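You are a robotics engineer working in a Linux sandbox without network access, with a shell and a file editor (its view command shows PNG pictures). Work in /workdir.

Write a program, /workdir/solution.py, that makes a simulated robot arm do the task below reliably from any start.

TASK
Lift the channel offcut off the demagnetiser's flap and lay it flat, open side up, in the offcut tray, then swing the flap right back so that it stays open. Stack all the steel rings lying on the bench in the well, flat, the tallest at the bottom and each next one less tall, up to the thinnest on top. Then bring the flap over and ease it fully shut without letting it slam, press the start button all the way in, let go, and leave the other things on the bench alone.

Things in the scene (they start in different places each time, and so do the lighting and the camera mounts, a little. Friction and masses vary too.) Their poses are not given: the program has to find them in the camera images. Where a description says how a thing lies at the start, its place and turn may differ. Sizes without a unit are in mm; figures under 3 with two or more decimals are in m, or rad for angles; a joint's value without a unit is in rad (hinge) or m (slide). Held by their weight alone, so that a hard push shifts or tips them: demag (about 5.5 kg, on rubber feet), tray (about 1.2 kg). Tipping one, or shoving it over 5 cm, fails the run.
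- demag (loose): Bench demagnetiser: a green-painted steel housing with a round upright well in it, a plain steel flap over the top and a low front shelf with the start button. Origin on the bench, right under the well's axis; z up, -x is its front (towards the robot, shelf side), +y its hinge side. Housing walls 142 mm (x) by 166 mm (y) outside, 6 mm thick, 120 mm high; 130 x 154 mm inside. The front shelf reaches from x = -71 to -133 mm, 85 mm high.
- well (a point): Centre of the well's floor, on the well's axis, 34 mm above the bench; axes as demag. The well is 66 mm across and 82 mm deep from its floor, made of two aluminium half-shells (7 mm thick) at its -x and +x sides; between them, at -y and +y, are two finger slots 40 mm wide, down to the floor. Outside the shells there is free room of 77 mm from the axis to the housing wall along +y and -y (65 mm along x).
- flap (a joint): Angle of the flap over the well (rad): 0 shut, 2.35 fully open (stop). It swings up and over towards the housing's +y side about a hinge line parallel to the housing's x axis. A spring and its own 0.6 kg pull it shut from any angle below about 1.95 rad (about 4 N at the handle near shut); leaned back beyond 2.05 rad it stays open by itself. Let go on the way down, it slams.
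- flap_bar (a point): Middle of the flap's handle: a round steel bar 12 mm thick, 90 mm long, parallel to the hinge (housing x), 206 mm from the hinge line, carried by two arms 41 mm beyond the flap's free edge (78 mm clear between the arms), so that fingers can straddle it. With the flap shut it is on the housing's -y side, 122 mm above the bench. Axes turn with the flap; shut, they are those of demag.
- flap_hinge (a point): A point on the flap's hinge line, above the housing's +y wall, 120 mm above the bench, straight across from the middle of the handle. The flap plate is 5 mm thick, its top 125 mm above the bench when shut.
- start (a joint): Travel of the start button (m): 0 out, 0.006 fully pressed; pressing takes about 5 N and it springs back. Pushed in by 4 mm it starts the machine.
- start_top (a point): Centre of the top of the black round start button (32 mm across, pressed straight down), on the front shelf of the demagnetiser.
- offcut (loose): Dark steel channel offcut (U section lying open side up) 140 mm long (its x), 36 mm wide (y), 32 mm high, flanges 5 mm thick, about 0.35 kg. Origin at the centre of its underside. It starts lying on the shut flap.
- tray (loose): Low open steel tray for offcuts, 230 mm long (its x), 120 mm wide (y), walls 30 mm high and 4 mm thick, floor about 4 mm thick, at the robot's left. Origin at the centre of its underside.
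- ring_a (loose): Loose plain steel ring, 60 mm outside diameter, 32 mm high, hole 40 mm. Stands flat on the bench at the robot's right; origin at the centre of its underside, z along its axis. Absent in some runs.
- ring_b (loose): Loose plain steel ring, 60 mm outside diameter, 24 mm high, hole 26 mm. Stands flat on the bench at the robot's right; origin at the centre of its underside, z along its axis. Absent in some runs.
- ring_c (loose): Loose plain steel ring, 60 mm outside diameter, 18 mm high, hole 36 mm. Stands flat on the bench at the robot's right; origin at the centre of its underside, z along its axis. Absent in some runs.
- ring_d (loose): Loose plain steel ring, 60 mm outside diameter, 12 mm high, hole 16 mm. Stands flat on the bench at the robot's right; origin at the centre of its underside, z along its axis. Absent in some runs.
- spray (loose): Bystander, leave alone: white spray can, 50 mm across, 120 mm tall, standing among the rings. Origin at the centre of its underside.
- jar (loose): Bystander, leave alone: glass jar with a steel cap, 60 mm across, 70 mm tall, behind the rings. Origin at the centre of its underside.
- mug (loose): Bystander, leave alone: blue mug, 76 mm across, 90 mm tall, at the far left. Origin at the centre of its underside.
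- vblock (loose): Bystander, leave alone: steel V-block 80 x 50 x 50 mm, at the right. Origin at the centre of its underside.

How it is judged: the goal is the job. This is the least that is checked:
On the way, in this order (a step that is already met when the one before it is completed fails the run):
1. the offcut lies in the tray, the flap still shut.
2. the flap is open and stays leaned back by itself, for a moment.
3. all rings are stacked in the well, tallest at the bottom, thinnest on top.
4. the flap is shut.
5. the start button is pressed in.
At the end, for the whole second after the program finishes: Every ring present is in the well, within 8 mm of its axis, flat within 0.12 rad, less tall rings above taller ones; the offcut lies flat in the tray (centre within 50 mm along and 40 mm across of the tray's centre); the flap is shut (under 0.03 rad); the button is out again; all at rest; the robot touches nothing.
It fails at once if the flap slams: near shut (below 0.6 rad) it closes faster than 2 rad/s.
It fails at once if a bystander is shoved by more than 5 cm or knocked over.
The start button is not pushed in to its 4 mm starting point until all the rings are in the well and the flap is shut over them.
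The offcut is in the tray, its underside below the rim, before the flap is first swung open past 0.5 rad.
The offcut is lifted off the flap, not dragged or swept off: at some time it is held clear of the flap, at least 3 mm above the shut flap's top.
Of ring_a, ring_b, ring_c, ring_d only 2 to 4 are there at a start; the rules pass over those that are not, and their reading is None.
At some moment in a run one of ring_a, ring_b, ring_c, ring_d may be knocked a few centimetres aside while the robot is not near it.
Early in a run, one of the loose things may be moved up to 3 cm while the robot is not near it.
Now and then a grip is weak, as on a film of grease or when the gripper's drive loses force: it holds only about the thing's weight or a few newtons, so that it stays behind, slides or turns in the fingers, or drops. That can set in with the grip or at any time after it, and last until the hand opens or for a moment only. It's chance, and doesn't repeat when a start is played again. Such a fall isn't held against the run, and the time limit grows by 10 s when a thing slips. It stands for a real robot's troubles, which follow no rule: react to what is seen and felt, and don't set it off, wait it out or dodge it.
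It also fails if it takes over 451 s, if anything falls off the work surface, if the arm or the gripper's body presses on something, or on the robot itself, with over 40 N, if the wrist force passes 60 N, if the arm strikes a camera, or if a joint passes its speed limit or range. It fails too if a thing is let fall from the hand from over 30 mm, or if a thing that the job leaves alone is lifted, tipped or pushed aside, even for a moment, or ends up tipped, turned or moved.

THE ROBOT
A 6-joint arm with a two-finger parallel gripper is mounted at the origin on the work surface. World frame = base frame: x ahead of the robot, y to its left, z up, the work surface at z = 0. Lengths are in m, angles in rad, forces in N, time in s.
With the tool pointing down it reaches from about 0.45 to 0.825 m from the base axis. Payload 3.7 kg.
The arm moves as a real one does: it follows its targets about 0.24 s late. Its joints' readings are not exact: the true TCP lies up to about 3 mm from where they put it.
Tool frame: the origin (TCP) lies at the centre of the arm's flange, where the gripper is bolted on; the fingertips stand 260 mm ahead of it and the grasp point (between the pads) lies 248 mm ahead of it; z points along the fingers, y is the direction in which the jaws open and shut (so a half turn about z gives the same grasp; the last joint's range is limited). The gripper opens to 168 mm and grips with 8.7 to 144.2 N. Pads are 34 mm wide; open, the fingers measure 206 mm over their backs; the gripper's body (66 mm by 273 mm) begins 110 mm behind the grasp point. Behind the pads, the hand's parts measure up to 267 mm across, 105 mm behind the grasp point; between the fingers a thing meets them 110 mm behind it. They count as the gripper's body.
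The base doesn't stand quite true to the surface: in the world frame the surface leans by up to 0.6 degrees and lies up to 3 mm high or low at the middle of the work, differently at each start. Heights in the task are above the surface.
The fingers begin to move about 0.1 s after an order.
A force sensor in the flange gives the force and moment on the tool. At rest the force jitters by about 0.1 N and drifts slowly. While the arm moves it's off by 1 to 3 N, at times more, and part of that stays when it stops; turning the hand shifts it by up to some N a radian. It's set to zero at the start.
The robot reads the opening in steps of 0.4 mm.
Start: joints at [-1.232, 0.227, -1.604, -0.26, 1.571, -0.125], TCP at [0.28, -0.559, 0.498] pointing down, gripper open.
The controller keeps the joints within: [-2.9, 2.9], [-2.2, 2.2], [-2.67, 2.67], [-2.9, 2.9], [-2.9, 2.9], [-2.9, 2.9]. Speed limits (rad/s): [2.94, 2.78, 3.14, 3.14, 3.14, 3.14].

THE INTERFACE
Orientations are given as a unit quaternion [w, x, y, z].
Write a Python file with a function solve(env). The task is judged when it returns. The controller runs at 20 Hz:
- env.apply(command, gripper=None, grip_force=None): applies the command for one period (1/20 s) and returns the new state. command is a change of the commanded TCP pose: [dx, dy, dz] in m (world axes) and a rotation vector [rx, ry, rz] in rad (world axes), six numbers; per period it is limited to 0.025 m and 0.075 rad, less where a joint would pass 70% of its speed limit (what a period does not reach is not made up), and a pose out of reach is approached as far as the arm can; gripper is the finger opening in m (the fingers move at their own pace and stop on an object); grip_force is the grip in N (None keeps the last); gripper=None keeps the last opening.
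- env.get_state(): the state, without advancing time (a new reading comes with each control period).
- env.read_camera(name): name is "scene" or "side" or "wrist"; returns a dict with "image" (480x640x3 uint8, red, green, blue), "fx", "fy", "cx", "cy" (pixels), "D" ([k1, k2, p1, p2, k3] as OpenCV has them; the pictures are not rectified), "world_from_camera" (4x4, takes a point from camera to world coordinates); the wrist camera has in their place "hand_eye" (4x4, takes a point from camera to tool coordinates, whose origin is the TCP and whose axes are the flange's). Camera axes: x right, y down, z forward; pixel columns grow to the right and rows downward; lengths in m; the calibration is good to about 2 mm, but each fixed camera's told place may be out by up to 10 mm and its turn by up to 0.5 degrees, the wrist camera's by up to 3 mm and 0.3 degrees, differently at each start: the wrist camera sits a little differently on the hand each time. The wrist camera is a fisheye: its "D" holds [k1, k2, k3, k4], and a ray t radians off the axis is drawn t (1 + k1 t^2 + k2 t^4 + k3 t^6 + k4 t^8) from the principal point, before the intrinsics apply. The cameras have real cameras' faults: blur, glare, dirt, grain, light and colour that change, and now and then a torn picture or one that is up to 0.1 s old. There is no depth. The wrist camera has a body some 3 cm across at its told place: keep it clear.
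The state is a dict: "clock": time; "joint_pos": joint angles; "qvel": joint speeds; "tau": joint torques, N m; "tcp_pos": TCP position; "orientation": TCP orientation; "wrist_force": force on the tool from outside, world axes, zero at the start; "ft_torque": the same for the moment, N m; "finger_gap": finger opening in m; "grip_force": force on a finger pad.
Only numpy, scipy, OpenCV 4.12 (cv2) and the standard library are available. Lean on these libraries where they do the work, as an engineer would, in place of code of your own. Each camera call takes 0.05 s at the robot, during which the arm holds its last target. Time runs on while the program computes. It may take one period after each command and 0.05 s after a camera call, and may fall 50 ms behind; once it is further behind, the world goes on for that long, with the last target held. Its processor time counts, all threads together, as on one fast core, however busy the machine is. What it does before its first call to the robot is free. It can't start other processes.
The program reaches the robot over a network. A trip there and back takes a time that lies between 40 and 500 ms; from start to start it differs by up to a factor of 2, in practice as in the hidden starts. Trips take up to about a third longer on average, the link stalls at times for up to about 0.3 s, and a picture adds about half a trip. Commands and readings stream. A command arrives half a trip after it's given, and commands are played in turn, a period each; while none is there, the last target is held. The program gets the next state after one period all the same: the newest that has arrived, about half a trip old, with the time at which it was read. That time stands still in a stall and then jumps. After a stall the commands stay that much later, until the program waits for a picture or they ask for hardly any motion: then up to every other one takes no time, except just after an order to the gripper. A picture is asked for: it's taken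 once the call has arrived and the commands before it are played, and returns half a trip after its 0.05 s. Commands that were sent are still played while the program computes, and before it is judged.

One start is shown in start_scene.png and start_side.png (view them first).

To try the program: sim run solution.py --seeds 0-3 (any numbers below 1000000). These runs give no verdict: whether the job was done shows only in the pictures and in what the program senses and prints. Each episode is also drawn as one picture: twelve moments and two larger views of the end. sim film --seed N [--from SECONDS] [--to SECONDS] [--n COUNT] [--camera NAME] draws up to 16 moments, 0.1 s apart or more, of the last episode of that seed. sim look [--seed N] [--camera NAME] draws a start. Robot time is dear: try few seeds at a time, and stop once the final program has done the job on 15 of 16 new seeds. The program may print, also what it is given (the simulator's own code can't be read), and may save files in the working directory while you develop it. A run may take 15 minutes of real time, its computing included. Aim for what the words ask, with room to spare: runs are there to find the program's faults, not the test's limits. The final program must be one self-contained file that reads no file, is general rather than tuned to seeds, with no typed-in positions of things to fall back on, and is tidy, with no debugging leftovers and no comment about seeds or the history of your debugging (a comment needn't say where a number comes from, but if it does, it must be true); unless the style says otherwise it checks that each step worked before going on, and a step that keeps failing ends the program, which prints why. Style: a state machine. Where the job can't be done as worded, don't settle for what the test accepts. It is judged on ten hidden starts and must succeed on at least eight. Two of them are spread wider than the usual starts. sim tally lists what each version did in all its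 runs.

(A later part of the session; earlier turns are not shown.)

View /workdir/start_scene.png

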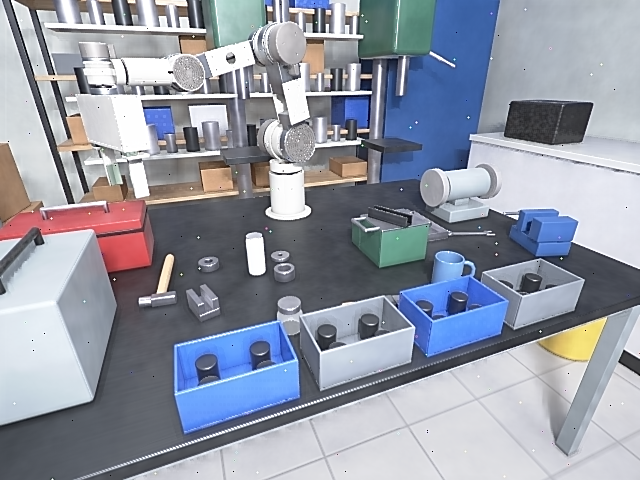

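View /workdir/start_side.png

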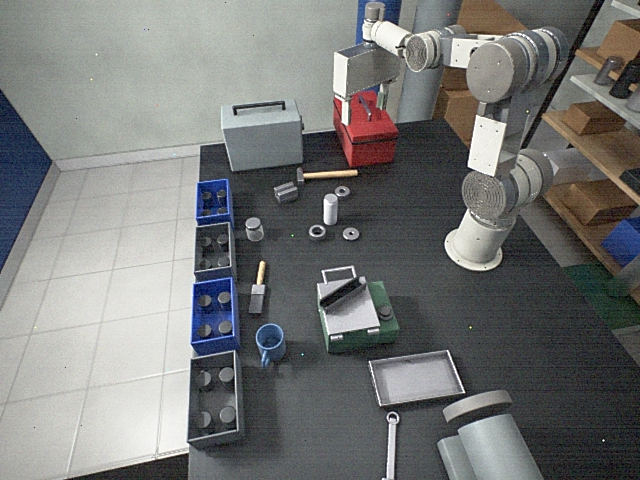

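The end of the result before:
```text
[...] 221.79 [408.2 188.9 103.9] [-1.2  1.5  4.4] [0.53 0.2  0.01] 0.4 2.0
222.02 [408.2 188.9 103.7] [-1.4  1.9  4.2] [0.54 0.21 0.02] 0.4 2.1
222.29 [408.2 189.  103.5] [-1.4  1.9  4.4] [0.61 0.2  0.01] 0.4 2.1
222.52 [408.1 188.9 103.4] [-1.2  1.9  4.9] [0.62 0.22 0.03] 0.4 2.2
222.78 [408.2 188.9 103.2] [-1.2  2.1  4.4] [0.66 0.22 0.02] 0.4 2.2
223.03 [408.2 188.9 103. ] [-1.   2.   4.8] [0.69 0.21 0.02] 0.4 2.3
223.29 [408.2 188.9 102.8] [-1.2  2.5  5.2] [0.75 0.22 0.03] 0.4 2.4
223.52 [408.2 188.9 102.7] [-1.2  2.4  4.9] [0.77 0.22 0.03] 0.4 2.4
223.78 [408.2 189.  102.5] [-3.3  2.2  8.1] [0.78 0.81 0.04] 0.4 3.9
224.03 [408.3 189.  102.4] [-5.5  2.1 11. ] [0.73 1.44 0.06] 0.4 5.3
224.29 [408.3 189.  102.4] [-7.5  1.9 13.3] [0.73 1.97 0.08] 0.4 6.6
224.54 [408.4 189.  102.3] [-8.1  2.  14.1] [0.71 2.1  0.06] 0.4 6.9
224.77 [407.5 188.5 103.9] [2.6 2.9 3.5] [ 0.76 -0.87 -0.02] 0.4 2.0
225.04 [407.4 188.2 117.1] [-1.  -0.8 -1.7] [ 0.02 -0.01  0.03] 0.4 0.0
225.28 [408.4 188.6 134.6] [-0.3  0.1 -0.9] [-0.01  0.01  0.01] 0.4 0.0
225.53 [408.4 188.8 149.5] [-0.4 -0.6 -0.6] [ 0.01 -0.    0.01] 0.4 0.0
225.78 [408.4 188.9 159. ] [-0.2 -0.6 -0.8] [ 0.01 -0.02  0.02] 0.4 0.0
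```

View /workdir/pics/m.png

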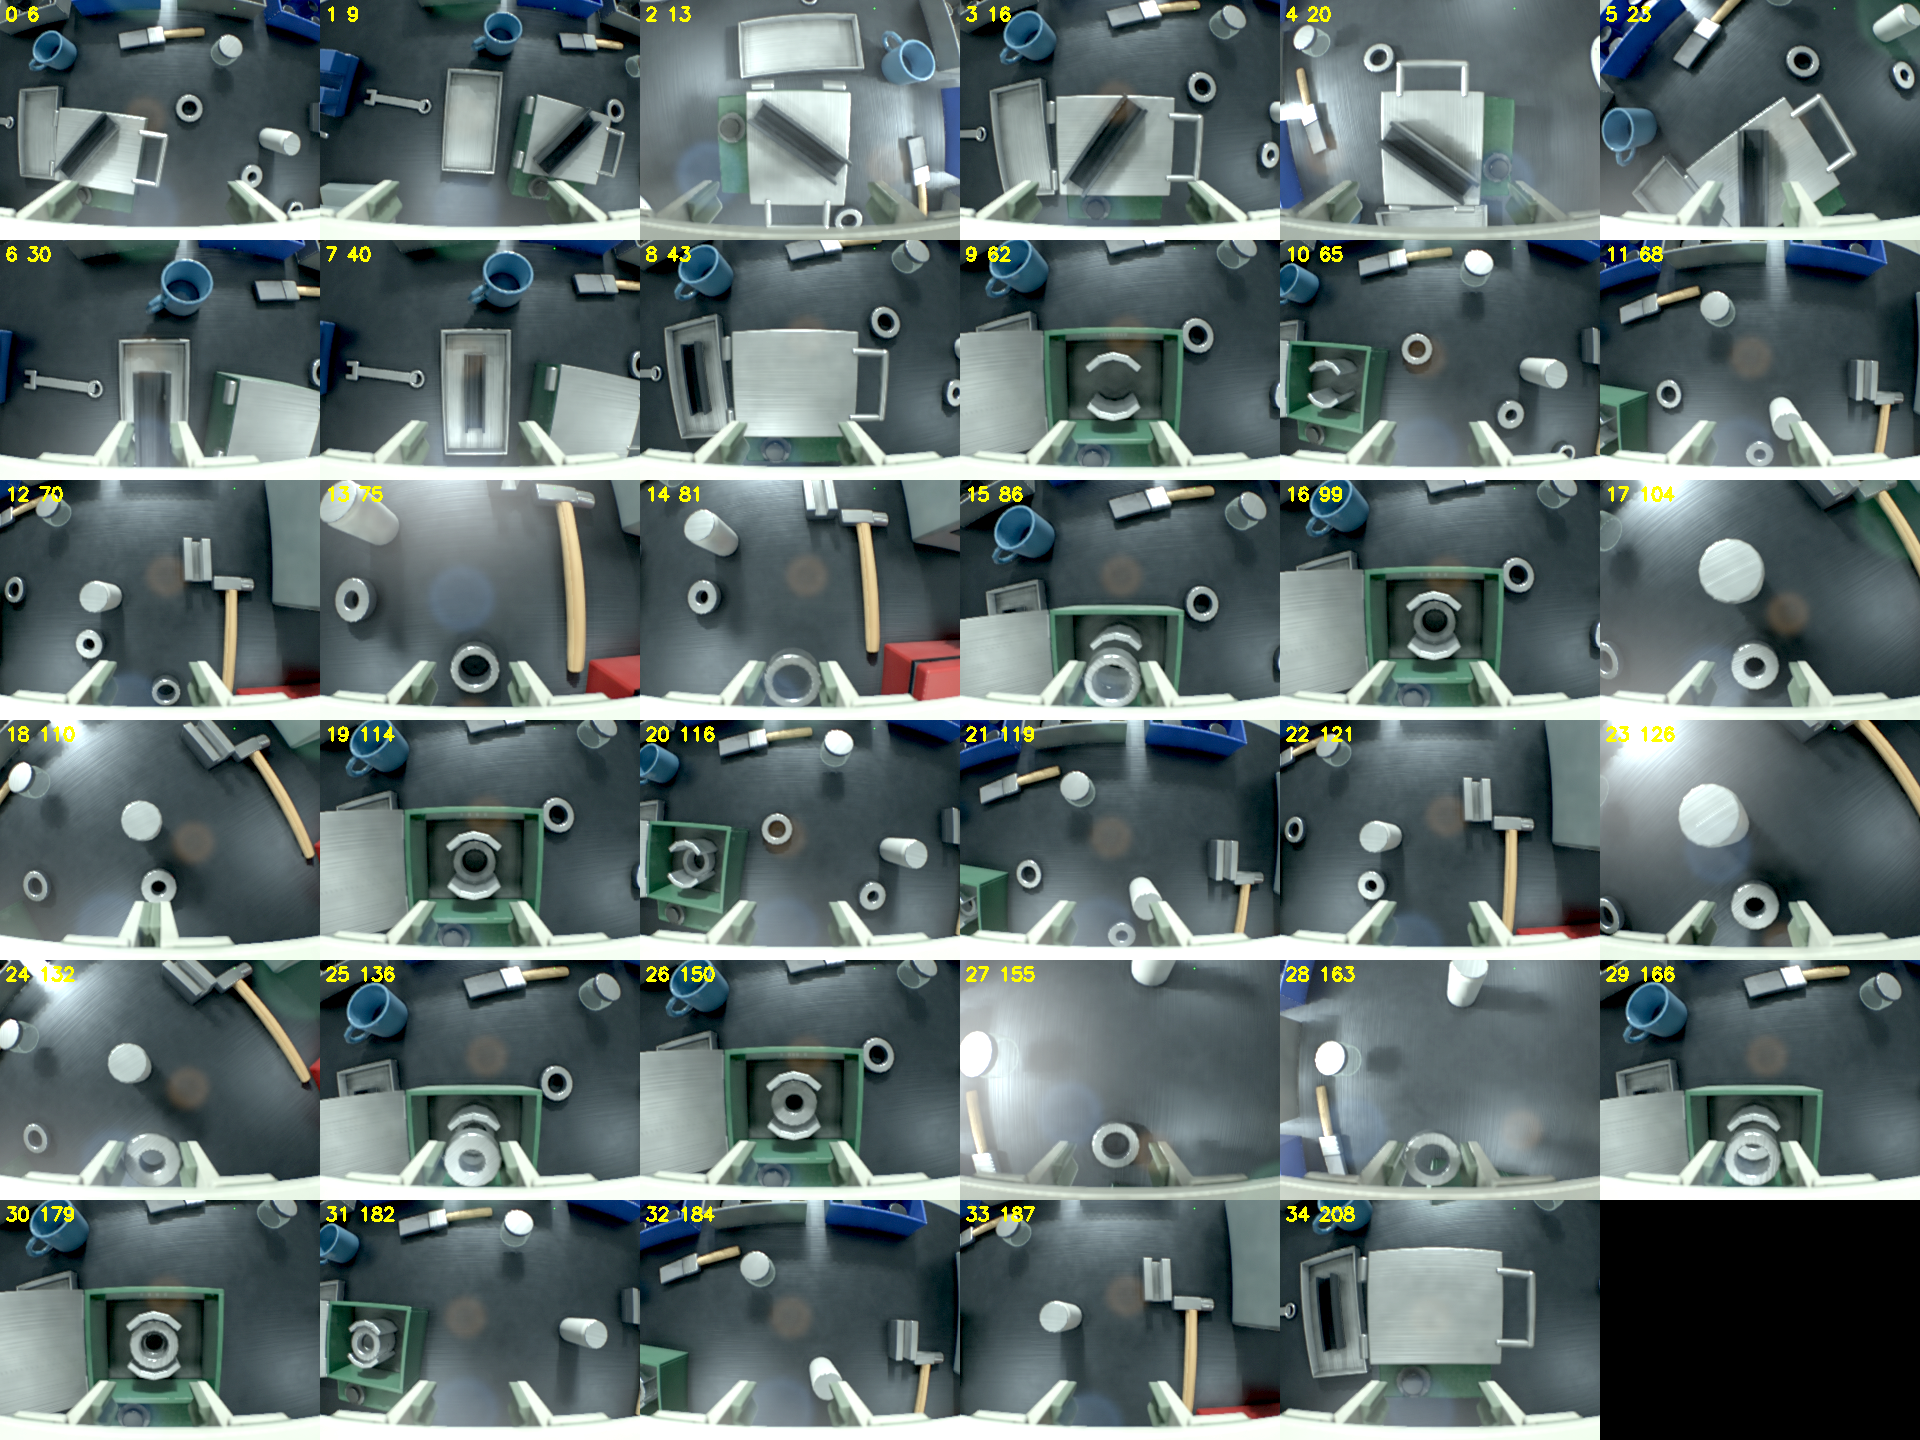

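```bash
cd /workdir; python3 - <<'E'
s=open('solution.py').read()
def rep(a,b,n=1):
    global s
    assert s.count(a)>=1,a
    if n==1: assert s.count(a)==1,a
    s=s.replace(a,b)
def between(a,b,new):
    global s
    i=s.index(a); j=s.index(b,i); s=s[:i]+new+s[j:]
rep("import least_squares","import least_squares, linear_sum_assignment")
rep("BUTTON_TOP, BUTTON_TRAVEL = 0.105, 0.006","BUTTON_TOP, BUTTON_TRAVEL = 0.108, 0.006")
between("def find_flap(","def find_tray(",'''def find_flap(views, z, centre, half, yaws):
    plan = Plan(views, z, centre, half, 0.003)
    score, pose = plan.best(lambda yaw: plan.match(np.concatenate([PLATE, HANDLE]), yaw), yaws)
    handle = plan.match(HANDLE, yaw_of(pose))[plan.near(pose[:3, 3], 0.004)].max()
    trace("flap match", score, handle)
    return pose if score > 0.25 and handle > 0.15 else None


''')
rep("def find_ring(views, name, top, radius, height_leeway=0.0007):","def find_ring(views, name, top, radius, height_leeway=0.0):")
between("    guesses = []\n","def find_bystanders",'''    merits, tops = [], []
    while len(merits) < 7:
        score, spot = grid.best(lambda _: scores)
        if score < 0.35:
            break
        scores[grid.near(spot[:3, 3], 0.045)] = 0
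        merits.append([])
        tops.append([])
        for name in names:
            plan = plans[name]
            start = plan.best(lambda _: plan.match_ring(name) + plan.near(spot[:3, 3], 0.012))[1]
            top, support = fit_outline(views, RING[name], start, (0.003, 0.003, 0.002, 0, 0, 0), True, (2, 2, 1.5))
            merits[-1].append(support - ((top[2, 3] - start[2, 3]) / 0.018) ** 2)
            tops[-1].append(top)
        trace("spot", score, ['%s %.2f %.1f' % (n[-1], m, 1000 * (t[2, 3] - bench)) for n, m, t in zip(names, merits[-1], tops[-1])], spot[:3, 3])
    gain = np.maximum(np.reshape(merits, (-1, len(names))) - 0.45, 0)
    return {names[j]: tops[i][j] for i, j in zip(*linear_sum_assignment(gain, maximize=True)) if gain[i, j] > 0}


''')
rep('''def find_rings(views, bench, centre, half, names):
    """Those of the named rings that stand on the bench, as a dict from name to pose."""
    plans = {name: Plan(views, bench + RING_HEIGHT[name], centre, half) for name in RING}
    grid = plans["ring_a"]
''','''def find_rings(views, bench, centre, half, names):
    """Those of the named rings that stand on the bench, as a dict from name to pose."""
    plans = {name: Plan(views, bench + RING_HEIGHT[name], centre, half) for name in names}
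    grid = plans[names[0]]
''')
rep('''        """Sends a straight move. Breaks off, returning False, if the force changes by limit."""
        start, tare = self.target, self.force''','''        """Sends a straight move. Given a limit, it breaks off and returns False
        if the force changes by that much or the fingers lose what they hold."""
        start, tare, gap = self.target, self.force, self.gap''')
rep("if limit and np.linalg.norm(self.force - tare) > limit:","if limit and (np.linalg.norm(self.force - tare) > limit or self.gap < gap - 0.005):")
rep('''    return min(yaw_of(demag) + np.linspace(-np.pi / 2, np.pi / 2, 31), key=cost)''','''    # Half a turn holds every grasp; this half suits the last joint's range here and at the well.
    middle = (yaw_of(demag) + np.arctan2(centre[1], centre[0])) / 2
    return min(middle + np.linspace(-np.pi / 2, np.pi / 2, 31), key=cost)''')
between("    def swing(","    def straddle(",'''    def swing(self, start, stop, depth):
        """Takes the straddled handle from one angle to the other; on resistance, back again (False)."""
        arm, tare = self.arm, self.arm.force
        path = [handle_pose(self.demag, angle, depth(angle)) for angle in start + (stop - start) * eased(8.0)]
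        for i, pose in enumerate(path):
            arm.step(pose)
            if np.linalg.norm(arm.force - tare) > 32:
                for earlier in path[i::-1]:
                    arm.step(earlier)
                arm.settle(0.001)
                return False
        arm.settle(0.001)
        return True

''')
rep('''    def ring_in_hand(self, view):
        """Pose of the held ring's top; raises Setback if it is gone or has moved in the fingers."""
        if not self.holds(2 * RING_RADIUS):
            raise Setback("the ring slipped out of the fingers", State.CHECK_STACK)
''','''    def lower(self, rest, overlap, margin, width, speed):
        """Lowers the held thing to where it stands when the hand is at rest; True if it was felt to land.

        overlap is the height of its top above the fingertips. Should it slip out, the
        fingers would close above it and come down on it, so they pass that height slowly."""
        arm, z = self.arm, rest[2, 3]
        free = arm.glide(shifted(rest, (0, 0, overlap + margin)), speed, limit=12)
        arm.settle()
        if free and self.holds(width):
            free = not arm.creep(z + overlap - margin, 0.0008, 6, arm.mean_force())
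        if free and self.holds(width) and overlap - margin > 0.007:
            free = arm.glide(shifted(rest, (0, 0, 0.004)), 0.03, limit=10)
            arm.settle()
        if free and self.holds(width):
            free = not arm.creep(z - margin - 0.001, 0.0015, 5, arm.mean_force())
        trace("lowered", not free, 1000 * (arm.pose[2, 3] - z), arm.gap)
        return not free and self.holds(width)

    def ring_in_hand(self, view, if_gone):
        """Pose of the held ring's top; raises Setback if it is gone or has moved in the fingers."""
        if not self.holds(2 * RING_RADIUS):
            raise Setback("the ring slipped out of the fingers", if_gone)
''')
rep("nearest_half_turn(yaw_of(self.offcut), -0.1)","nearest_half_turn(yaw_of(self.offcut), 0.0)")
between("        rest = TRAY_FLOOR + OFFCUT_GRASP\n","        arm.jaws(0.056)",'''        arm.glide(self.over_tray(0, height))
        if arm.glide(self.over_tray(0, TRAY_RIM + OFFCUT_HEIGHT + 0.01), 0.15, limit=12):
            self.lower(self.over_tray(0, TRAY_FLOOR + OFFCUT_GRASP), OFFCUT_HEIGHT - OFFCUT_GRASP, 0.0035,
                       OFFCUT_WIDTH, 0.05)
        if not self.holds(OFFCUT_WIDTH):
            raise Setback("the offcut slipped out of the fingers", State.CHECK_OFFCUT)
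        if arm.target[2, 3] > self.bench + TRAY_FLOOR + OFFCUT_GRASP + 0.022:
            arm.rise_to(self.bench + height)
            raise Setback("the offcut met something above the tray's floor")
''')
between("    def find_rings(self):","        found = find_ring([arm.look_from",'''    def find_rings(self):
        arm = self.arm
        arm.rise_to(self.bench + 0.15)
        arm.jaws(RING_OPENING, wait=False)
        first = min(-0.08, np.arctan2(self.demag[1, 3], self.demag[0, 3]) - 0.2)
        self.views = [arm.look_from(hand_pose((0.47 * np.cos(a), 0.47 * np.sin(a), 0.22), a))
                      for a in np.linspace(first, -0.86, 3)]
        region = (self.bench, (0.52, -0.25), (0.34, 0.45))
        wanted = [name for name in RING if name not in self.stack]
        self.rings = find_rings(self.views, *region, wanted) if wanted else {}
        self.known |= set(self.rings)
        missing = sorted(self.known - set(self.rings) - set(self.stack))
        if missing:
            raise Setback(f"{missing[0]} is not to be seen on the bench",
                          State.CHECK_STACK if missing[0] == self.ring else None)
        if len(self.known) < 2:
            raise Setback("fewer than two rings are to be seen")
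        if not self.rings:
            return State.CLOSE_FLAP
        if self.stack and max(map(RING_HEIGHT.get, self.rings)) > RING_HEIGHT[self.stack[-1]]:
            raise Setback("a ring on the bench is taller than the top one in the well")
        self.bystanders = find_bystanders(self.views, *region, self.rings)
        return State.AIM_AT_RING

    def aim_at_ring(self):
        """Looks again, from above it, at the tallest ring left and those near it: one may have been knocked."""
        arm = self.arm
        self.ring = max(self.rings, key=RING_HEIGHT.get)
        top = self.rings[self.ring][:3, 3]
        self.yaw = grasp_yaw(self.views, top, self.neighbours(), self.demag)
        arm.rise_to(self.bench + 0.15)
        arm.jaws(RING_OPENING, wait=False)
        view = arm.look_from(hand_pose((*top[:2], self.bench + 0.15), self.yaw))
        knocked = False
        for name, before in self.rings.items():
            if np.linalg.norm(before[:3, 3] - top) < 0.16:
                now = find_ring([view], name, before[:3, 3], 0.012)
                if now is None and name == self.ring:
                    raise Setback("the ring is not where it was seen", State.FIND_RINGS)
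                if now is None:
                    now = find_ring([view], name, before[:3, 3], 0.07)
                if now is not None:
                    knocked |= np.linalg.norm(now[:3, 3] - before[:3, 3]) > 0.005
                    self.rings[name] = now
        if knocked:
            top = self.rings[self.ring][:3, 3]
            self.yaw = grasp_yaw([*self.views, view], top, self.neighbours(), self.demag)
            arm.move(hand_pose((*top[:2], self.bench + 0.15), self.yaw), tolerance=0.002)
        return State.GRASP_RING

    def grasp_ring(self):
        arm, name, yaw = self.arm, self.ring, self.yaw
        top = self.rings[name][:3, 3]
        underside = top[2] - RING_HEIGHT[name]
''')
rep("    GRASP_RING = auto()","    AIM_AT_RING = auto()\n    GRASP_RING = auto()")
rep("        self.seated = False       #","        self.yaw = 0.0            # turn of the hand when taking it\n        self.seated = False       #")
rep('''        grasp_z = top[2] - RING_HEIGHT[name] + RING_GRASP[name]
        clear_z = max(grasp_z, top[2] - RING_HEIGHT[name] + 0.0065)''','''        grasp_z = underside + RING_GRASP[name]
        clear_z = max(grasp_z, underside + 0.0065)''')
rep("self.ring_in_hand(arm.look_from(lifted, 0.15))","self.ring_in_hand(arm.look_from(lifted, 0.15), State.FIND_RINGS)")
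rep("roll=roll), 0.25)\n        top = self.ring_in_hand(view)","roll=roll), 0.3)\n        top = self.ring_in_hand(view, State.CHECK_STACK)")
between("        arm.move(lowered(SHELL_TOP + 0.005)","    def check_stack",'''        if not arm.glide(lowered(SHELL_TOP + 0.005), 0.06, limit=10):
            raise Setback("the ring caught on the top of the well")
        arm.settle()
        if arm.creep(lowered(SHELL_TOP - 0.006)[2, 3], 0.003, 6, arm.mean_force()):
            raise Setback("the ring caught on the top of the well")
        overlap = RING_HEIGHT[name] - tips_above_ring
        landed = self.holds(2 * RING_RADIUS) and self.lower(lowered(floor), overlap, 0.0015 + 0.015 * roll,
                                                            2 * RING_RADIUS, 0.045)
        height = arm.target[2, 3] - lowered(floor)[2, 3]
        if self.holds(2 * RING_RADIUS) and height > overlap + 0.005:
            raise Setback("the ring stuck on its way down the well")
        self.seated = landed and height < 0.005
        if self.holds(2 * RING_RADIUS):
            arm.jaws(0.072)
        arm.rise_to(self.bench + 0.15, 0.12)
        return State.CHECK_STACK

    def set_ring_down(self):
        """Puts a ring that sits badly in the fingers back where it was taken from."""
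        arm, name = self.arm, self.ring
        top = self.rings[name][:3, 3]
        overlap = RING_HEIGHT[name] - RING_GRASP[name]
        arm.rise_to(self.bench + CARRY_Z + RING_GRASP[name])
        arm.move(hand_pose((*top[:2], arm.target[2, 3]), self.yaw), 0.25, 0.002)
        if self.holds(2 * RING_RADIUS) and arm.glide(hand_pose((*top[:2], top[2] + 0.04), self.yaw), 0.15, limit=12):
            self.lower(hand_pose((*top[:2], top[2] - overlap), self.yaw), overlap, 0.002, 2 * RING_RADIUS, 0.05)
        if self.holds(2 * RING_RADIUS):
            arm.jaws(RING_OPENING)
        arm.rise_to(self.bench + 0.15)
        return State.AIM_AT_RING

''')
rep('''0.007, 0.004)
        seen = top is not None and abs(top[2, 3] - expected[2]) < 0.005''','''0.007, 0.008)
        seen = top is not None and -0.009 < top[2, 3] - expected[2] < 0.004''')
rep('''        del self.rings[name]
        return State.GRASP_RING if''','''        self.rings.pop(name, None)
        self.ring, self.seated = None, False
        return State.AIM_AT_RING if''')
rep("        self.seated = False\n        self.ring_in_hand","        self.ring_in_hand")
rep('''        if not self.fit_flap([view]):
            still_open = self.fit_well([view], SHELLS, (0.004, 0.004, 0, 0, 0, 0))
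            raise Setback("the flap is not shut", State.CLOSE_FLAP if still_open else None)
''','''        if self.fit_well([view], SHELLS, (0.004, 0.004, 0, 0, 0, 0)):
            raise Setback("the flap has stayed open", State.CLOSE_FLAP)
        if not self.fit_flap([view]):
            raise Setback("the flap is not seen to be fully shut")
''')
between("        arm.move(hand_pose((*self.button[:2], top + 0.005)","        return State.DONE",'''        arm.move(hand_pose((*self.button[:2], top + 0.005), yaw), 0.08)
        tare, stop = arm.mean_force(), top - BUTTON_TRAVEL
        # The button's spring needs 5 N; twice that is its end stop.
        stopped = arm.creep(stop + 0.004, 0.0015, 10, tare) or arm.creep(stop - 0.004, 0.0005, 10, tare)
        pressed = stopped and arm.pose[2, 3] < stop + 0.003
        trace("press", stopped, 1000 * (arm.pose[2, 3] - stop))
        arm.move(hand_pose((*self.button[:2], self.bench + 0.16), yaw), 0.08, 0.002)
        if not pressed:
            raise Setback("the button's end stop was not felt", State.FIND_BUTTON)
''')
open('solution.py','w').write(s)
E
cat > dev/a.py <<'E'
from ld import *; from solution import *
V=loadr('data/r_18308_498.pkl',View); D=planar(.5047,.1415,.001,-.1675)
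for i in (0,1,2,3,4,8,9,19,30,34): print(i,end=''); find_flap([V[i]],.126,D[:3,3],.2,-.167+np.linspace(-.35,.35,21))
for i,n,h in((16,'ring_a',.066),(19,'ring_c',.084),(19,'ring_b',.09),(26,'ring_b',.09),(26,'ring_c',.108),(26,'ring_d',.102),(30,'ring_c',.108),(30,'ring_d',.12),(9,'ring_a',.066)):
    print(i,end='');find_ring([V[i]],n,transform(D,(0,0,h)),.007,.008)
V=load('p1_0',View)
sheet([ortho(V[i],np.eye(4),z,(.42,.55),.25) for z in (0,.18) for i in (5,6)],2)
E
python3 dev/a.py; dev/go.sh 5-8
```

View /workdir/pics/m.png

```text
0   flap match 0.595 0.618
1   flap match 0.681 0.634
2   flap match 0.513 0.151
3   flap match 0.698 0.623
4   flap match 0.666 0.633
8   flap match 0.66 0.646
9   flap match 0.394 0.137
19   flap match 0.393 0.141
30   flap match 0.389 0.021
34   flap match 0.759 0.656
16   ring ring_a 0.627 0.821 [ 0.      0.0013 -0.0037]
19   ring ring_c 0.231 0.809 [ 0.0011  0.0008 -0.0113]
19   ring ring_b 0.19 0.292 [-0.0011  0.0002  0.0062]
26   ring ring_b 0.754 0.909 [ 0.0008  0.0012 -0.0061]
26   ring ring_c 0.163 0.214 [-0.0022  0.0002  0.0031]
26   ring ring_d 0.295 0.536 [ 0.0015  0.0011 -0.0131]
30   ring ring_c 0.616 0.9 [ 0.0008  0.0004 -0.0039]
30   ring ring_d 0.332 0.738 [ 0.0013  0.0003 -0.0117]
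9   ring ring_a 0.0 0.111 [-0.0464 -0.0463 -0.0003]
seed 5: ran (267.93 s, 5.71 s of it while the program computed)
  peaks (forces smoothed over 0.04 s; joint_speed as a share of its limit): {'wrist_N': 17.18, 'joint_speed': 0.44}
  printed:
       0.0 FIND_MACHINE
       flap match 0.651 0.57
       9.9 CALIBRATE
       flap match 0.677 0.654
       calibration [-0.6615  1.6308  1.1947 -0.7342  1.2737 -1.206  -0.0126 -2.9937 -0.8248 -2.8587  2.6848 -2.0969 -2.2121] 0.925
       offcut 0.956 0.835 [0.4795 0.1637 0.1582]
       20.5 GRASP_OFFCUT
       offcut 0.926 1.0 [0.4794 0.1638 0.1582]
    GRASP_OFFCUT: the offcut slipped out of the fingers
       28.3 FIND_OFFCUT
       offcut 0.794 0.817 [0.4751 0.1599 0.1582]
       offcut 0.295 0.212 [0.5162 0.2968 0.0372]
       offcut 0.605 0.448 [0.5965 0.1523 0.0332]
       36.3 GRASP_OFFCUT
       offcut 0.903 1.0 [0.4754 0.1603 0.1582]
       45.7 PLACE_OFFCUT
       tray [-2.7428  1.8731  1.1947]
       lowered True 1.909 0.036
       61.9 CHECK_OFFCUT
       offcut 0.724 0.489 [0.5175 0.3527 0.0372]
       65.1 OPEN_FLAP
       flap match 0.709 0.679
       flap 0.984 [-0.1631  0.0189  0.0251] -0.008
       85.0 MEASURE_WELL
       well 0.969 [ -0.2691  -0.4935 116.3176] -0.0
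       87.6 FIND_RINGS
       spot 0.961 ['a 0.87 30.3', 'b 0.45 25.9', 'c 0.41 24.3', 'd 0.27 12.8'] [ 0.664  -0.128   0.0335]
       spot 0.938 ['a 0.28 29.0', 'b 0.71 20.9', 'c 0.50 18.2', 'd 0.38 14.3'] [ 0.624  -0.298   0.0335]
       spot 0.922 ['a 0.87 30.3', 'b 0.32 20.9', 'c 0.35 13.0', 'd 0.84 10.0'] [ 0.516  -0.094   0.0335]
       spot 0.894 ['a 0.23 30.2', 'b 0.38 20.7', 'c 0.76 14.9', 'd 0.16 12.4'] [ 0.478  -0.232   0.0335]
       spot 0.365 ['a 0.22 32.5', 'b 0.23 26.4', 'c 0.13 19.1', 'd 0.17 13.2'] [ 0.588  -0.492   0.0335]
       bystander 0.858 [ 0.544  -0.184   0.1215]
       bystander 0.683 [ 0.782  -0.158   0.0715]
       95.8 AIM_AT_RING
       ring ring_a 0.98 1.0 [-0.0013  0.0027  0.    ]
       ring ring_d 0.0 0.0 [-0.052 -0.052  0.   ]
       ring ring_d 0.029 0.034 [ 0.0618 -0.0214  0.    ]
       100.3 GRASP_RING
       ring ring_a 0.976 0.988 [-0.0005 -0.0005  0.    ]
       105.8 CARRY_RING
       in hand 0.919 [-0.2989 -0.4161  0.8112] 0.015 0.06
       108.9 INSERT_RING
       in hand 0.523 [-0.0601 -0.1012 -0.0938] 0.007 0.06
       well 0.958 [ -0.0418   0.1751 116.    ] 0.0
       lowered True 0.751 0.06
       129.7 CHECK_STACK
       ring ring_a 0.525 0.799 [ 0.0005  0.0007 -0.0028]
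       131.8 AIM_AT_RING
       ring ring_b 0.975 1.0 [-0.0001  0.0019  0.    ]
       135.9 GRASP_RING
       ring ring_b 0.971 1.0 [-0.0008  0.0001  0.    ]
       141.5 CARRY_RING
       in hand 0.889 [-0.2603  0.5375  0.597 ] 0.004 0.059
       146.2 INSERT_RING
       in hand 0.679 [ 0.4498 -0.2914 -0.7938] 0.0 0.059
       well 0.958 [  0.0534   0.0341 116.    ] 0.0
       lowered True 1.26 0.059
       163.6 CHECK_STACK
       ring ring_b 0.681 0.859 [ 0.0007  0.0004 -0.0023]
       165.7 AIM_AT_RING
       ring ring_d 0.968 1.0 [-0.0002  0.0003  0.    ]
       ring ring_c 0.978 1.0 [-0.0006  0.0007  0.    ]
       169.3 GRASP_RING
       ring ring_c 0.968 1.0 [-0.0006 -0.0002  0.    ]
       176.9 CARRY_RING
       in hand 0.902 [-0.3173 -0.4682  0.8599] 0.002 0.06
       180.6 INSERT_RING
       in hand 0.546 [ 0.1142 -0.1381 -0.1807] 0.02 0.06
       well 0.958 [ -0.0127  -0.1312 116.    ] 0.0
       lowered True 0.442 0.06
       197.6 CHECK_STACK
       ring ring_c 0.666 0.825 [ 0.0006  0.0003 -0.0032]
       199.7 AIM_AT_RING
       ring ring_d 0.952 1.0 [-0.0008  0.0001  0.    ]
       202.9 GRASP_RING
       ring ring_d 0.96 0.975 [-0.0007  0.0001  0.    ]
       211.4 CARRY_RING
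       in hand 0.922 [-0.2069  0.5771  0.1161] 0.009 0.059
       214.5 INSERT_RING
       in hand 0.772 [-0.0143 -0.472  -0.1319] 0.009 0.059
       well 0.958 [  0.0422   0.0855 116.    ] 0.0
       lowered True 0.349 0.059
       231.8 CHECK_STACK
       ring ring_d 0.639 0.975 [ 0.0007  0.0005 -0.0024]
       234.0 FIND_RINGS
       242.1 CLOSE_FLAP
       260.5 FIND_BUTTON
       well 0.0 [  0.   0. 116.] 0.0
       flap match 0.777 0.681
       flap 0.98 [ 0.3    -0.3635  0.0775] -0.003
       button 0.318 0.214 [-104.8254   37.8879   95.    ]
    FIND_BUTTON: the button is not to be seen
       263.8 FIND_BUTTON
       well 0.0 [  0.0833   0.0215 116.    ] 0.0
       flap match 0.776 0.676
       flap 0.986 [0.1628 0.0202 0.0765] -0.004
       button 0.312 0.167 [-100.8117   35.6844   95.    ]
    FIND_BUTTON: the button is not to be seen
       264.6 FIND_BUTTON
       well 0.0 [ -0.1032  -0.006  116.    ] 0.0
       flap match 0.772 0.66
       flap 0.989 [ 0.0434 -0.0275  0.071 ] -0.003
       button 0.316 0.15 [-100.5956   38.9272   95.    ]
    FIND_BUTTON: the button is not to be seen
       265.4 FIND_BUTTON
       well 0.0 [ -0.1017   0.0062 116.    ] 0.0
       flap match 0.762 0.658
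       flap 0.986 [-0.1363  0.0105  0.0021] -0.005
       button 0.321 0.208 [-101.0612   35.0576   95.    ]
    FIND_BUTTON: the button is not to be seen
    Stopped: FIND_BUTTON keeps failing: the button is not to be seen
    saved data/r_19145_934.pkl cpu 22.2 wall apply 474 cam 77 (44)
seed 6: ran (232.87 s, 2.73 s of it while the program computed)
  peaks (forces smoothed over 0.04 s; joint_speed as a share of its limit): {'wrist_N': 17.42, 'joint_speed': 0.54}
  printed:
       0.0 FIND_MACHINE
       flap match 0.642 0.684
       11.0 CALIBRATE
       flap match 0.657 0.664
       calibration [ 0.3616  0.8849  4.1957  3.4433  1.1612  1.5299  0.018  -1.3926 -1.0664  0.5368  5.4603 -0.9552 -0.3364] 0.898
       offcut 0.738 0.682 [0.6159 0.1898 0.1612]
       23.5 GRASP_OFFCUT
       offcut 0.67 0.801 [0.6168 0.1901 0.1612]
       33.2 PLACE_OFFCUT
       tray [-0.9516 -1.6244  4.1957]
       lowered True 2.087 0.036
       53.3 CHECK_OFFCUT
       offcut 0.708 0.675 [0.4206 0.4584 0.0402]
       57.0 OPEN_FLAP
       flap match 0.733 0.696
       flap 0.977 [ 0.1336 -0.0667 -0.0603] 0.002
       78.5 MEASURE_WELL
       well 0.979 [ -0.5869   0.6111 116.1908] -0.0
       81.7 FIND_RINGS
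       spot 0.902 ['a 0.81 30.5', 'b 0.47 27.5', 'c 0.32 25.6', 'd 0.23 11.0'] [ 0.472  -0.134   0.0363]
       spot 0.849 ['a 0.32 28.3', 'b 0.44 21.6', 'c 0.70 16.4', 'd 0.48 13.7'] [ 0.64   -0.29    0.0363]
       bystander 0.701 [ 0.56   -0.254   0.1243]
       bystander 0.564 [ 0.788  -0.23    0.0743]
       91.5 AIM_AT_RING
       ring ring_a 0.952 0.988 [-0.0013 -0.0005  0.    ]
       97.0 GRASP_RING
       ring ring_a 0.968 0.988 [-0.0002 -0.0005  0.    ]
       103.5 CARRY_RING
       in hand 0.906 [-0.1312 -0.5348  0.713 ] 0.008 0.06
       107.2 INSERT_RING
       in hand 0.575 [0.2528 0.4564 0.6335] 0.01 0.06
       well 0.979 [  0.1574   0.2514 116.    ] 0.0
       lowered True -1.916 0.06
       133.2 CHECK_STACK
       ring ring_a 0.53 0.799 [ 0.0002  0.0005 -0.005 ]
       135.9 AIM_AT_RING
       ring ring_c 0.952 0.988 [-0.      0.0012  0.    ]
       140.2 GRASP_RING
       ring ring_c 0.953 0.988 [-0.0008 -0.0002  0.    ]
       149.2 CARRY_RING
       in hand 0.88 [-0.2212  0.6645 -0.0583] 0.017 0.059
       152.8 INSERT_RING
       in hand 0.59 [0.4482 0.4967 0.3427] 0.023 0.059
       well 0.938 [ -0.0694   0.0535 116.    ] 0.0
       lowered True -0.393 0.059
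       175.5 CHECK_STACK
       ring ring_c 0.575 0.823 [ 0.0002  0.0002 -0.0049]
       178.1 FIND_RINGS
       188.0 CLOSE_FLAP
       207.5 FIND_BUTTON
       well 0.0 [  0.   0. 116.] 0.0
       flap match 0.81 0.74
       flap 0.907 [-0.1842 -1.4291 -0.0922] 0.005
       button 0.517 0.558 [-100.1884   36.4991   95.    ]
       211.2 PRESS_BUTTON
       press True -1.526
    Done: ring_a, ring_c stacked, flap shut, start button pressed
    saved data/r_19006_936.pkl cpu 13.7 wall apply 364 cam 55 (27)
seed 7: ran (257.67 s, 3.88 s of it while the program computed)
  peaks (forces smoothed over 0.04 s; joint_speed as a share of its limit): {'wrist_N': 16.11, 'joint_speed': 0.51}
  printed:
       0.0 FIND_MACHINE
       flap match 0.663 0.674
       9.8 CALIBRATE
       flap match 0.66 0.661
       calibration [  1.1874   0.6579   3.7813   1.3964   0.478  -27.4985   0.0827  -1.0244   0.1781  -1.2501   4.9397  -0.5353   1.8986] 0.88
       offcut 1.033 0.893 [0.5365 0.1006 0.1608]
       20.9 GRASP_OFFCUT
       offcut 0.895 0.9 [0.5354 0.1006 0.1608]
       30.0 PLACE_OFFCUT
       tray [ 0.6074 -0.384   3.7813]
       lowered True 1.013 0.036
       46.9 CHECK_OFFCUT
       offcut 1.105 1.0 [0.4035 0.289  0.0398]
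       50.2 OPEN_FLAP
       flap match 0.691 0.669
       flap 0.981 [-0.279  -0.2062 -0.002 ] 0.003
       70.1 MEASURE_WELL
       well 0.969 [ -0.7139   0.4489 115.953 ] 0.001
       72.7 FIND_RINGS
       spot 0.936 ['a 0.25 31.1', 'b 0.82 18.8', 'c 0.54 17.4', 'd 0.48 15.1'] [ 0.434  -0.416   0.0357]
       spot 0.884 ['a 0.07 31.7', 'b 0.27 23.0', 'c 0.34 14.4', 'd 0.84 9.6'] [ 0.676  -0.236   0.0357]
       spot 0.873 ['a 0.80 28.8', 'b 0.47 25.8', 'c 0.50 24.7', 'd 0.22 14.6'] [ 0.61   -0.378   0.0357]
       spot 0.37 ['a 0.23 33.1', 'b 0.23 26.2', 'c 0.18 19.0', 'd 0.16 12.4'] [ 0.674  -0.48    0.0357]
       bystander 0.874 [ 0.512  -0.276   0.1237]
       bystander 0.514 [ 0.514  -0.278   0.0737]
       80.7 AIM_AT_RING
       ring ring_d 0.0 0.0 [-0.052 -0.052  0.   ]
       ring ring_d 0.055 0.166 [0.0363 0.0127 0.    ]
       ring ring_a 0.978 1.0 [0.0009 0.0012 0.    ]
       84.8 GRASP_RING
       ring ring_a 0.938 1.0 [-0.0006  0.0001  0.    ]
       90.4 CARRY_RING
       in hand 0.974 [-0.1581  0.4481  0.2625] 0.033 0.059
       93.5 INSERT_RING
       in hand 0.853 [0.2997 0.7909 1.2963] 0.028 0.059
       well 0.958 [  0.0484   0.3878 116.    ] 0.0
       lowered True 0.203 0.059
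       115.3 CHECK_STACK
       ring ring_a 0.407 0.975 [ 0.0001 -0.0002 -0.0048]
       117.4 AIM_AT_RING
       ring ring_b 0.976 1.0 [0.0008 0.     0.    ]
       121.4 GRASP_RING
       ring ring_b 0.981 0.988 [-0.0006 -0.      0.    ]
       127.2 CARRY_RING
    CARRY_RING: the ring slipped out of the fingers
       130.4 FIND_RINGS
       spot 0.928 ['b 0.82 19.0', 'c 0.56 17.8', 'd 0.47 15.3'] [ 0.432  -0.414   0.0277]
       spot 0.883 ['b 0.27 23.0', 'c 0.34 14.6', 'd 0.84 9.6'] [ 0.676  -0.236   0.0277]
       spot 0.372 ['b 0.21 25.9', 'c 0.19 19.2', 'd 0.14 12.4'] [ 0.674  -0.48    0.0277]
       spot 0.359 ['b 0.23 24.6', 'c 0.21 18.5', 'd 0.23 11.6'] [0.57   0.126  0.0277]
       bystander 0.868 [ 0.512  -0.276   0.1237]
       bystander 0.514 [ 0.514  -0.278   0.0737]
       139.2 AIM_AT_RING
       ring ring_b 0.976 1.0 [0.0008 0.0001 0.    ]
       143.7 GRASP_RING
       ring ring_b 0.98 1.0 [-0.0007 -0.0001  0.    ]
       149.4 CARRY_RING
       in hand 1.0 [-0.2252 -0.2     0.0377] 0.023 0.058
       154.1 INSERT_RING
       in hand 0.702 [0.208  0.2904 0.2611] 0.021 0.058
       well 0.917 [  0.0491   0.0152 116.    ] 0.0
       lowered True 0.045 0.058
       172.1 CHECK_STACK
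       ring ring_b 0.563 0.863 [ 0.0002 -0.     -0.0053]
       174.5 AIM_AT_RING
       ring ring_d 0.972 1.0 [-0.0004  0.002   0.    ]
       178.0 GRASP_RING
       ring ring_d 0.979 1.0 [-0.0006  0.0001  0.    ]
       186.7 CARRY_RING
       in hand 0.98 [-0.096   0.5669  0.2922] 0.028 0.058
       189.8 INSERT_RING
       in hand 0.64 [0.4145 0.8677 0.4695] 0.004 0.058
       well 0.917 [ -0.057   -0.0976 116.    ] 0.0
       lowered True -0.276 0.058
       207.5 CHECK_STACK
       ring ring_d 0.558 0.85 [ 0.0002 -0.0005 -0.0042]
       209.8 FIND_RINGS
       217.6 CLOSE_FLAP
       235.9 FIND_BUTTON
       well 0.0 [  0.   0. 116.] 0.0
       flap match 0.796 0.675
       flap 0.866 [ 0.0204 -0.9288  0.006 ] -0.004
       button 0.362 0.442 [-100.3399   24.4097   95.    ]
       239.0 PRESS_BUTTON
       press True -1.794
    Done: ring_a, ring_b, ring_d stacked, flap shut, start button pressed
    saved data/r_19111_937.pkl cpu 17.7 wall apply 453 cam 67 (38)
seed 8: ran (249.77 s, 5.24 s of it while the program computed)
  peaks (forces smoothed over 0.04 s; joint_speed as a share of its limit): {'wrist_N': 19.4, 'joint_speed': 0.49}
  printed:
       0.0 FIND_MACHINE
       flap match 0.629 0.634
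       10.4 CALIBRATE
       flap match 0.648 0.642
       calibration [-1.268  -0.6114  0.8089  1.8602  1.0335 26.603   0.2543 -0.5597  0.6065 -0.5451  4.1088 -1.7381 -3.9104] 0.879
       offcut 1.038 0.879 [0.5545 0.0383 0.1578]
       23.2 GRASP_OFFCUT
       offcut 0.935 0.886 [0.5565 0.0383 0.1578]
    GRASP_OFFCUT: the offcut slipped out of the fingers
       33.1 FIND_OFFCUT
       offcut 1.05 0.841 [0.5525 0.0378 0.1578]
       offcut 0.166 0.129 [0.4105 0.2705 0.0368]
       offcut 0.396 0.402 [0.328  0.2031 0.0328]
       42.7 GRASP_OFFCUT
       offcut 0.887 0.909 [0.5546 0.0379 0.1578]
       53.0 PLACE_OFFCUT
       tray [ 0.9443 -0.7233  0.8089]
       lowered True 0.821 0.036
       73.6 CHECK_OFFCUT
       offcut 1.003 0.909 [0.3809 0.2792 0.0368]
       77.4 OPEN_FLAP
       flap match 0.687 0.63
       flap 0.904 [ 0.2767 -0.0977 -0.0331] -0.01
       98.8 MEASURE_WELL
       well 0.969 [ -1.0955   0.1547 115.9265] 0.001
       101.8 FIND_RINGS
       spot 0.953 ['a 0.28 27.1', 'b 0.40 21.3', 'c 0.87 16.6', 'd 0.52 15.0'] [ 0.422  -0.326   0.0327]
       spot 0.927 ['a 0.82 31.4', 'b 0.39 26.7', 'c 0.38 24.6', 'd 0.24 12.3'] [ 0.638  -0.118   0.0327]
       bystander 0.855 [ 0.564  -0.218   0.1207]
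       bystander 0.695 [ 0.784  -0.168   0.0707]
       111.0 AIM_AT_RING
       ring ring_a 0.952 0.988 [-0.0013  0.0017  0.    ]
       116.0 GRASP_RING
       ring ring_a 0.959 0.963 [-0.0006 -0.      0.    ]
       122.8 CARRY_RING
       in hand 0.796 [-0.3291  0.4337 -1.0262] 0.04 0.06
       126.4 INSERT_RING
       in hand 0.6 [0.3895 0.5917 0.8809] 0.036 0.06
       well 0.958 [  0.1116   0.382  116.    ] 0.0
       lowered True -0.434 0.06
       152.1 CHECK_STACK
       ring ring_a 0.413 0.82 [ 0.0008 -0.0004 -0.0041]
       154.8 AIM_AT_RING
       ring ring_c 0.977 1.0 [ 0.0001 -0.      0.    ]
       158.7 GRASP_RING
       ring ring_c 0.98 1.0 [-0.0009 -0.      0.    ]
       167.6 CARRY_RING
       in hand 0.918 [-0.0892  0.2091  0.9172] 0.001 0.06
       171.4 INSERT_RING
       in hand 0.6 [0.15   0.126  0.3436] 0.005 0.06
       well 0.917 [  0.0388  -0.0655 116.    ] 0.0
       lowered True -1.902 0.06
       194.3 CHECK_STACK
       ring ring_c 0.522 0.863 [ 0.0001 -0.0002 -0.0051]
       197.0 FIND_RINGS
       206.4 CLOSE_FLAP
       225.2 FIND_BUTTON
       well 0.0 [  0.   0. 116.] 0.0
       flap match 0.781 0.645
       flap 0.806 [-0.0198 -0.6997  0.0538] -0.017
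       button 0.458 0.562 [-100.0091   36.4057   95.    ]
       228.7 PRESS_BUTTON
       press True -1.16
    Done: ring_a, ring_c stacked, flap shut, start button pressed
    saved data/r_19080_938.pkl cpu 21.5 wall apply 417 cam 68 (31)
seed 5 drawn, picture: /workdir/pics/film_10_5.png
seed 6 drawn, picture: /workdir/pics/film_10_6.png
seed 7 drawn, picture: /workdir/pics/film_10_7.png
seed 8 drawn, picture: /workdir/pics/film_10_8.png
4 run

real	9m40.206s
user	0m0.041s
sys	0m0.020s
```

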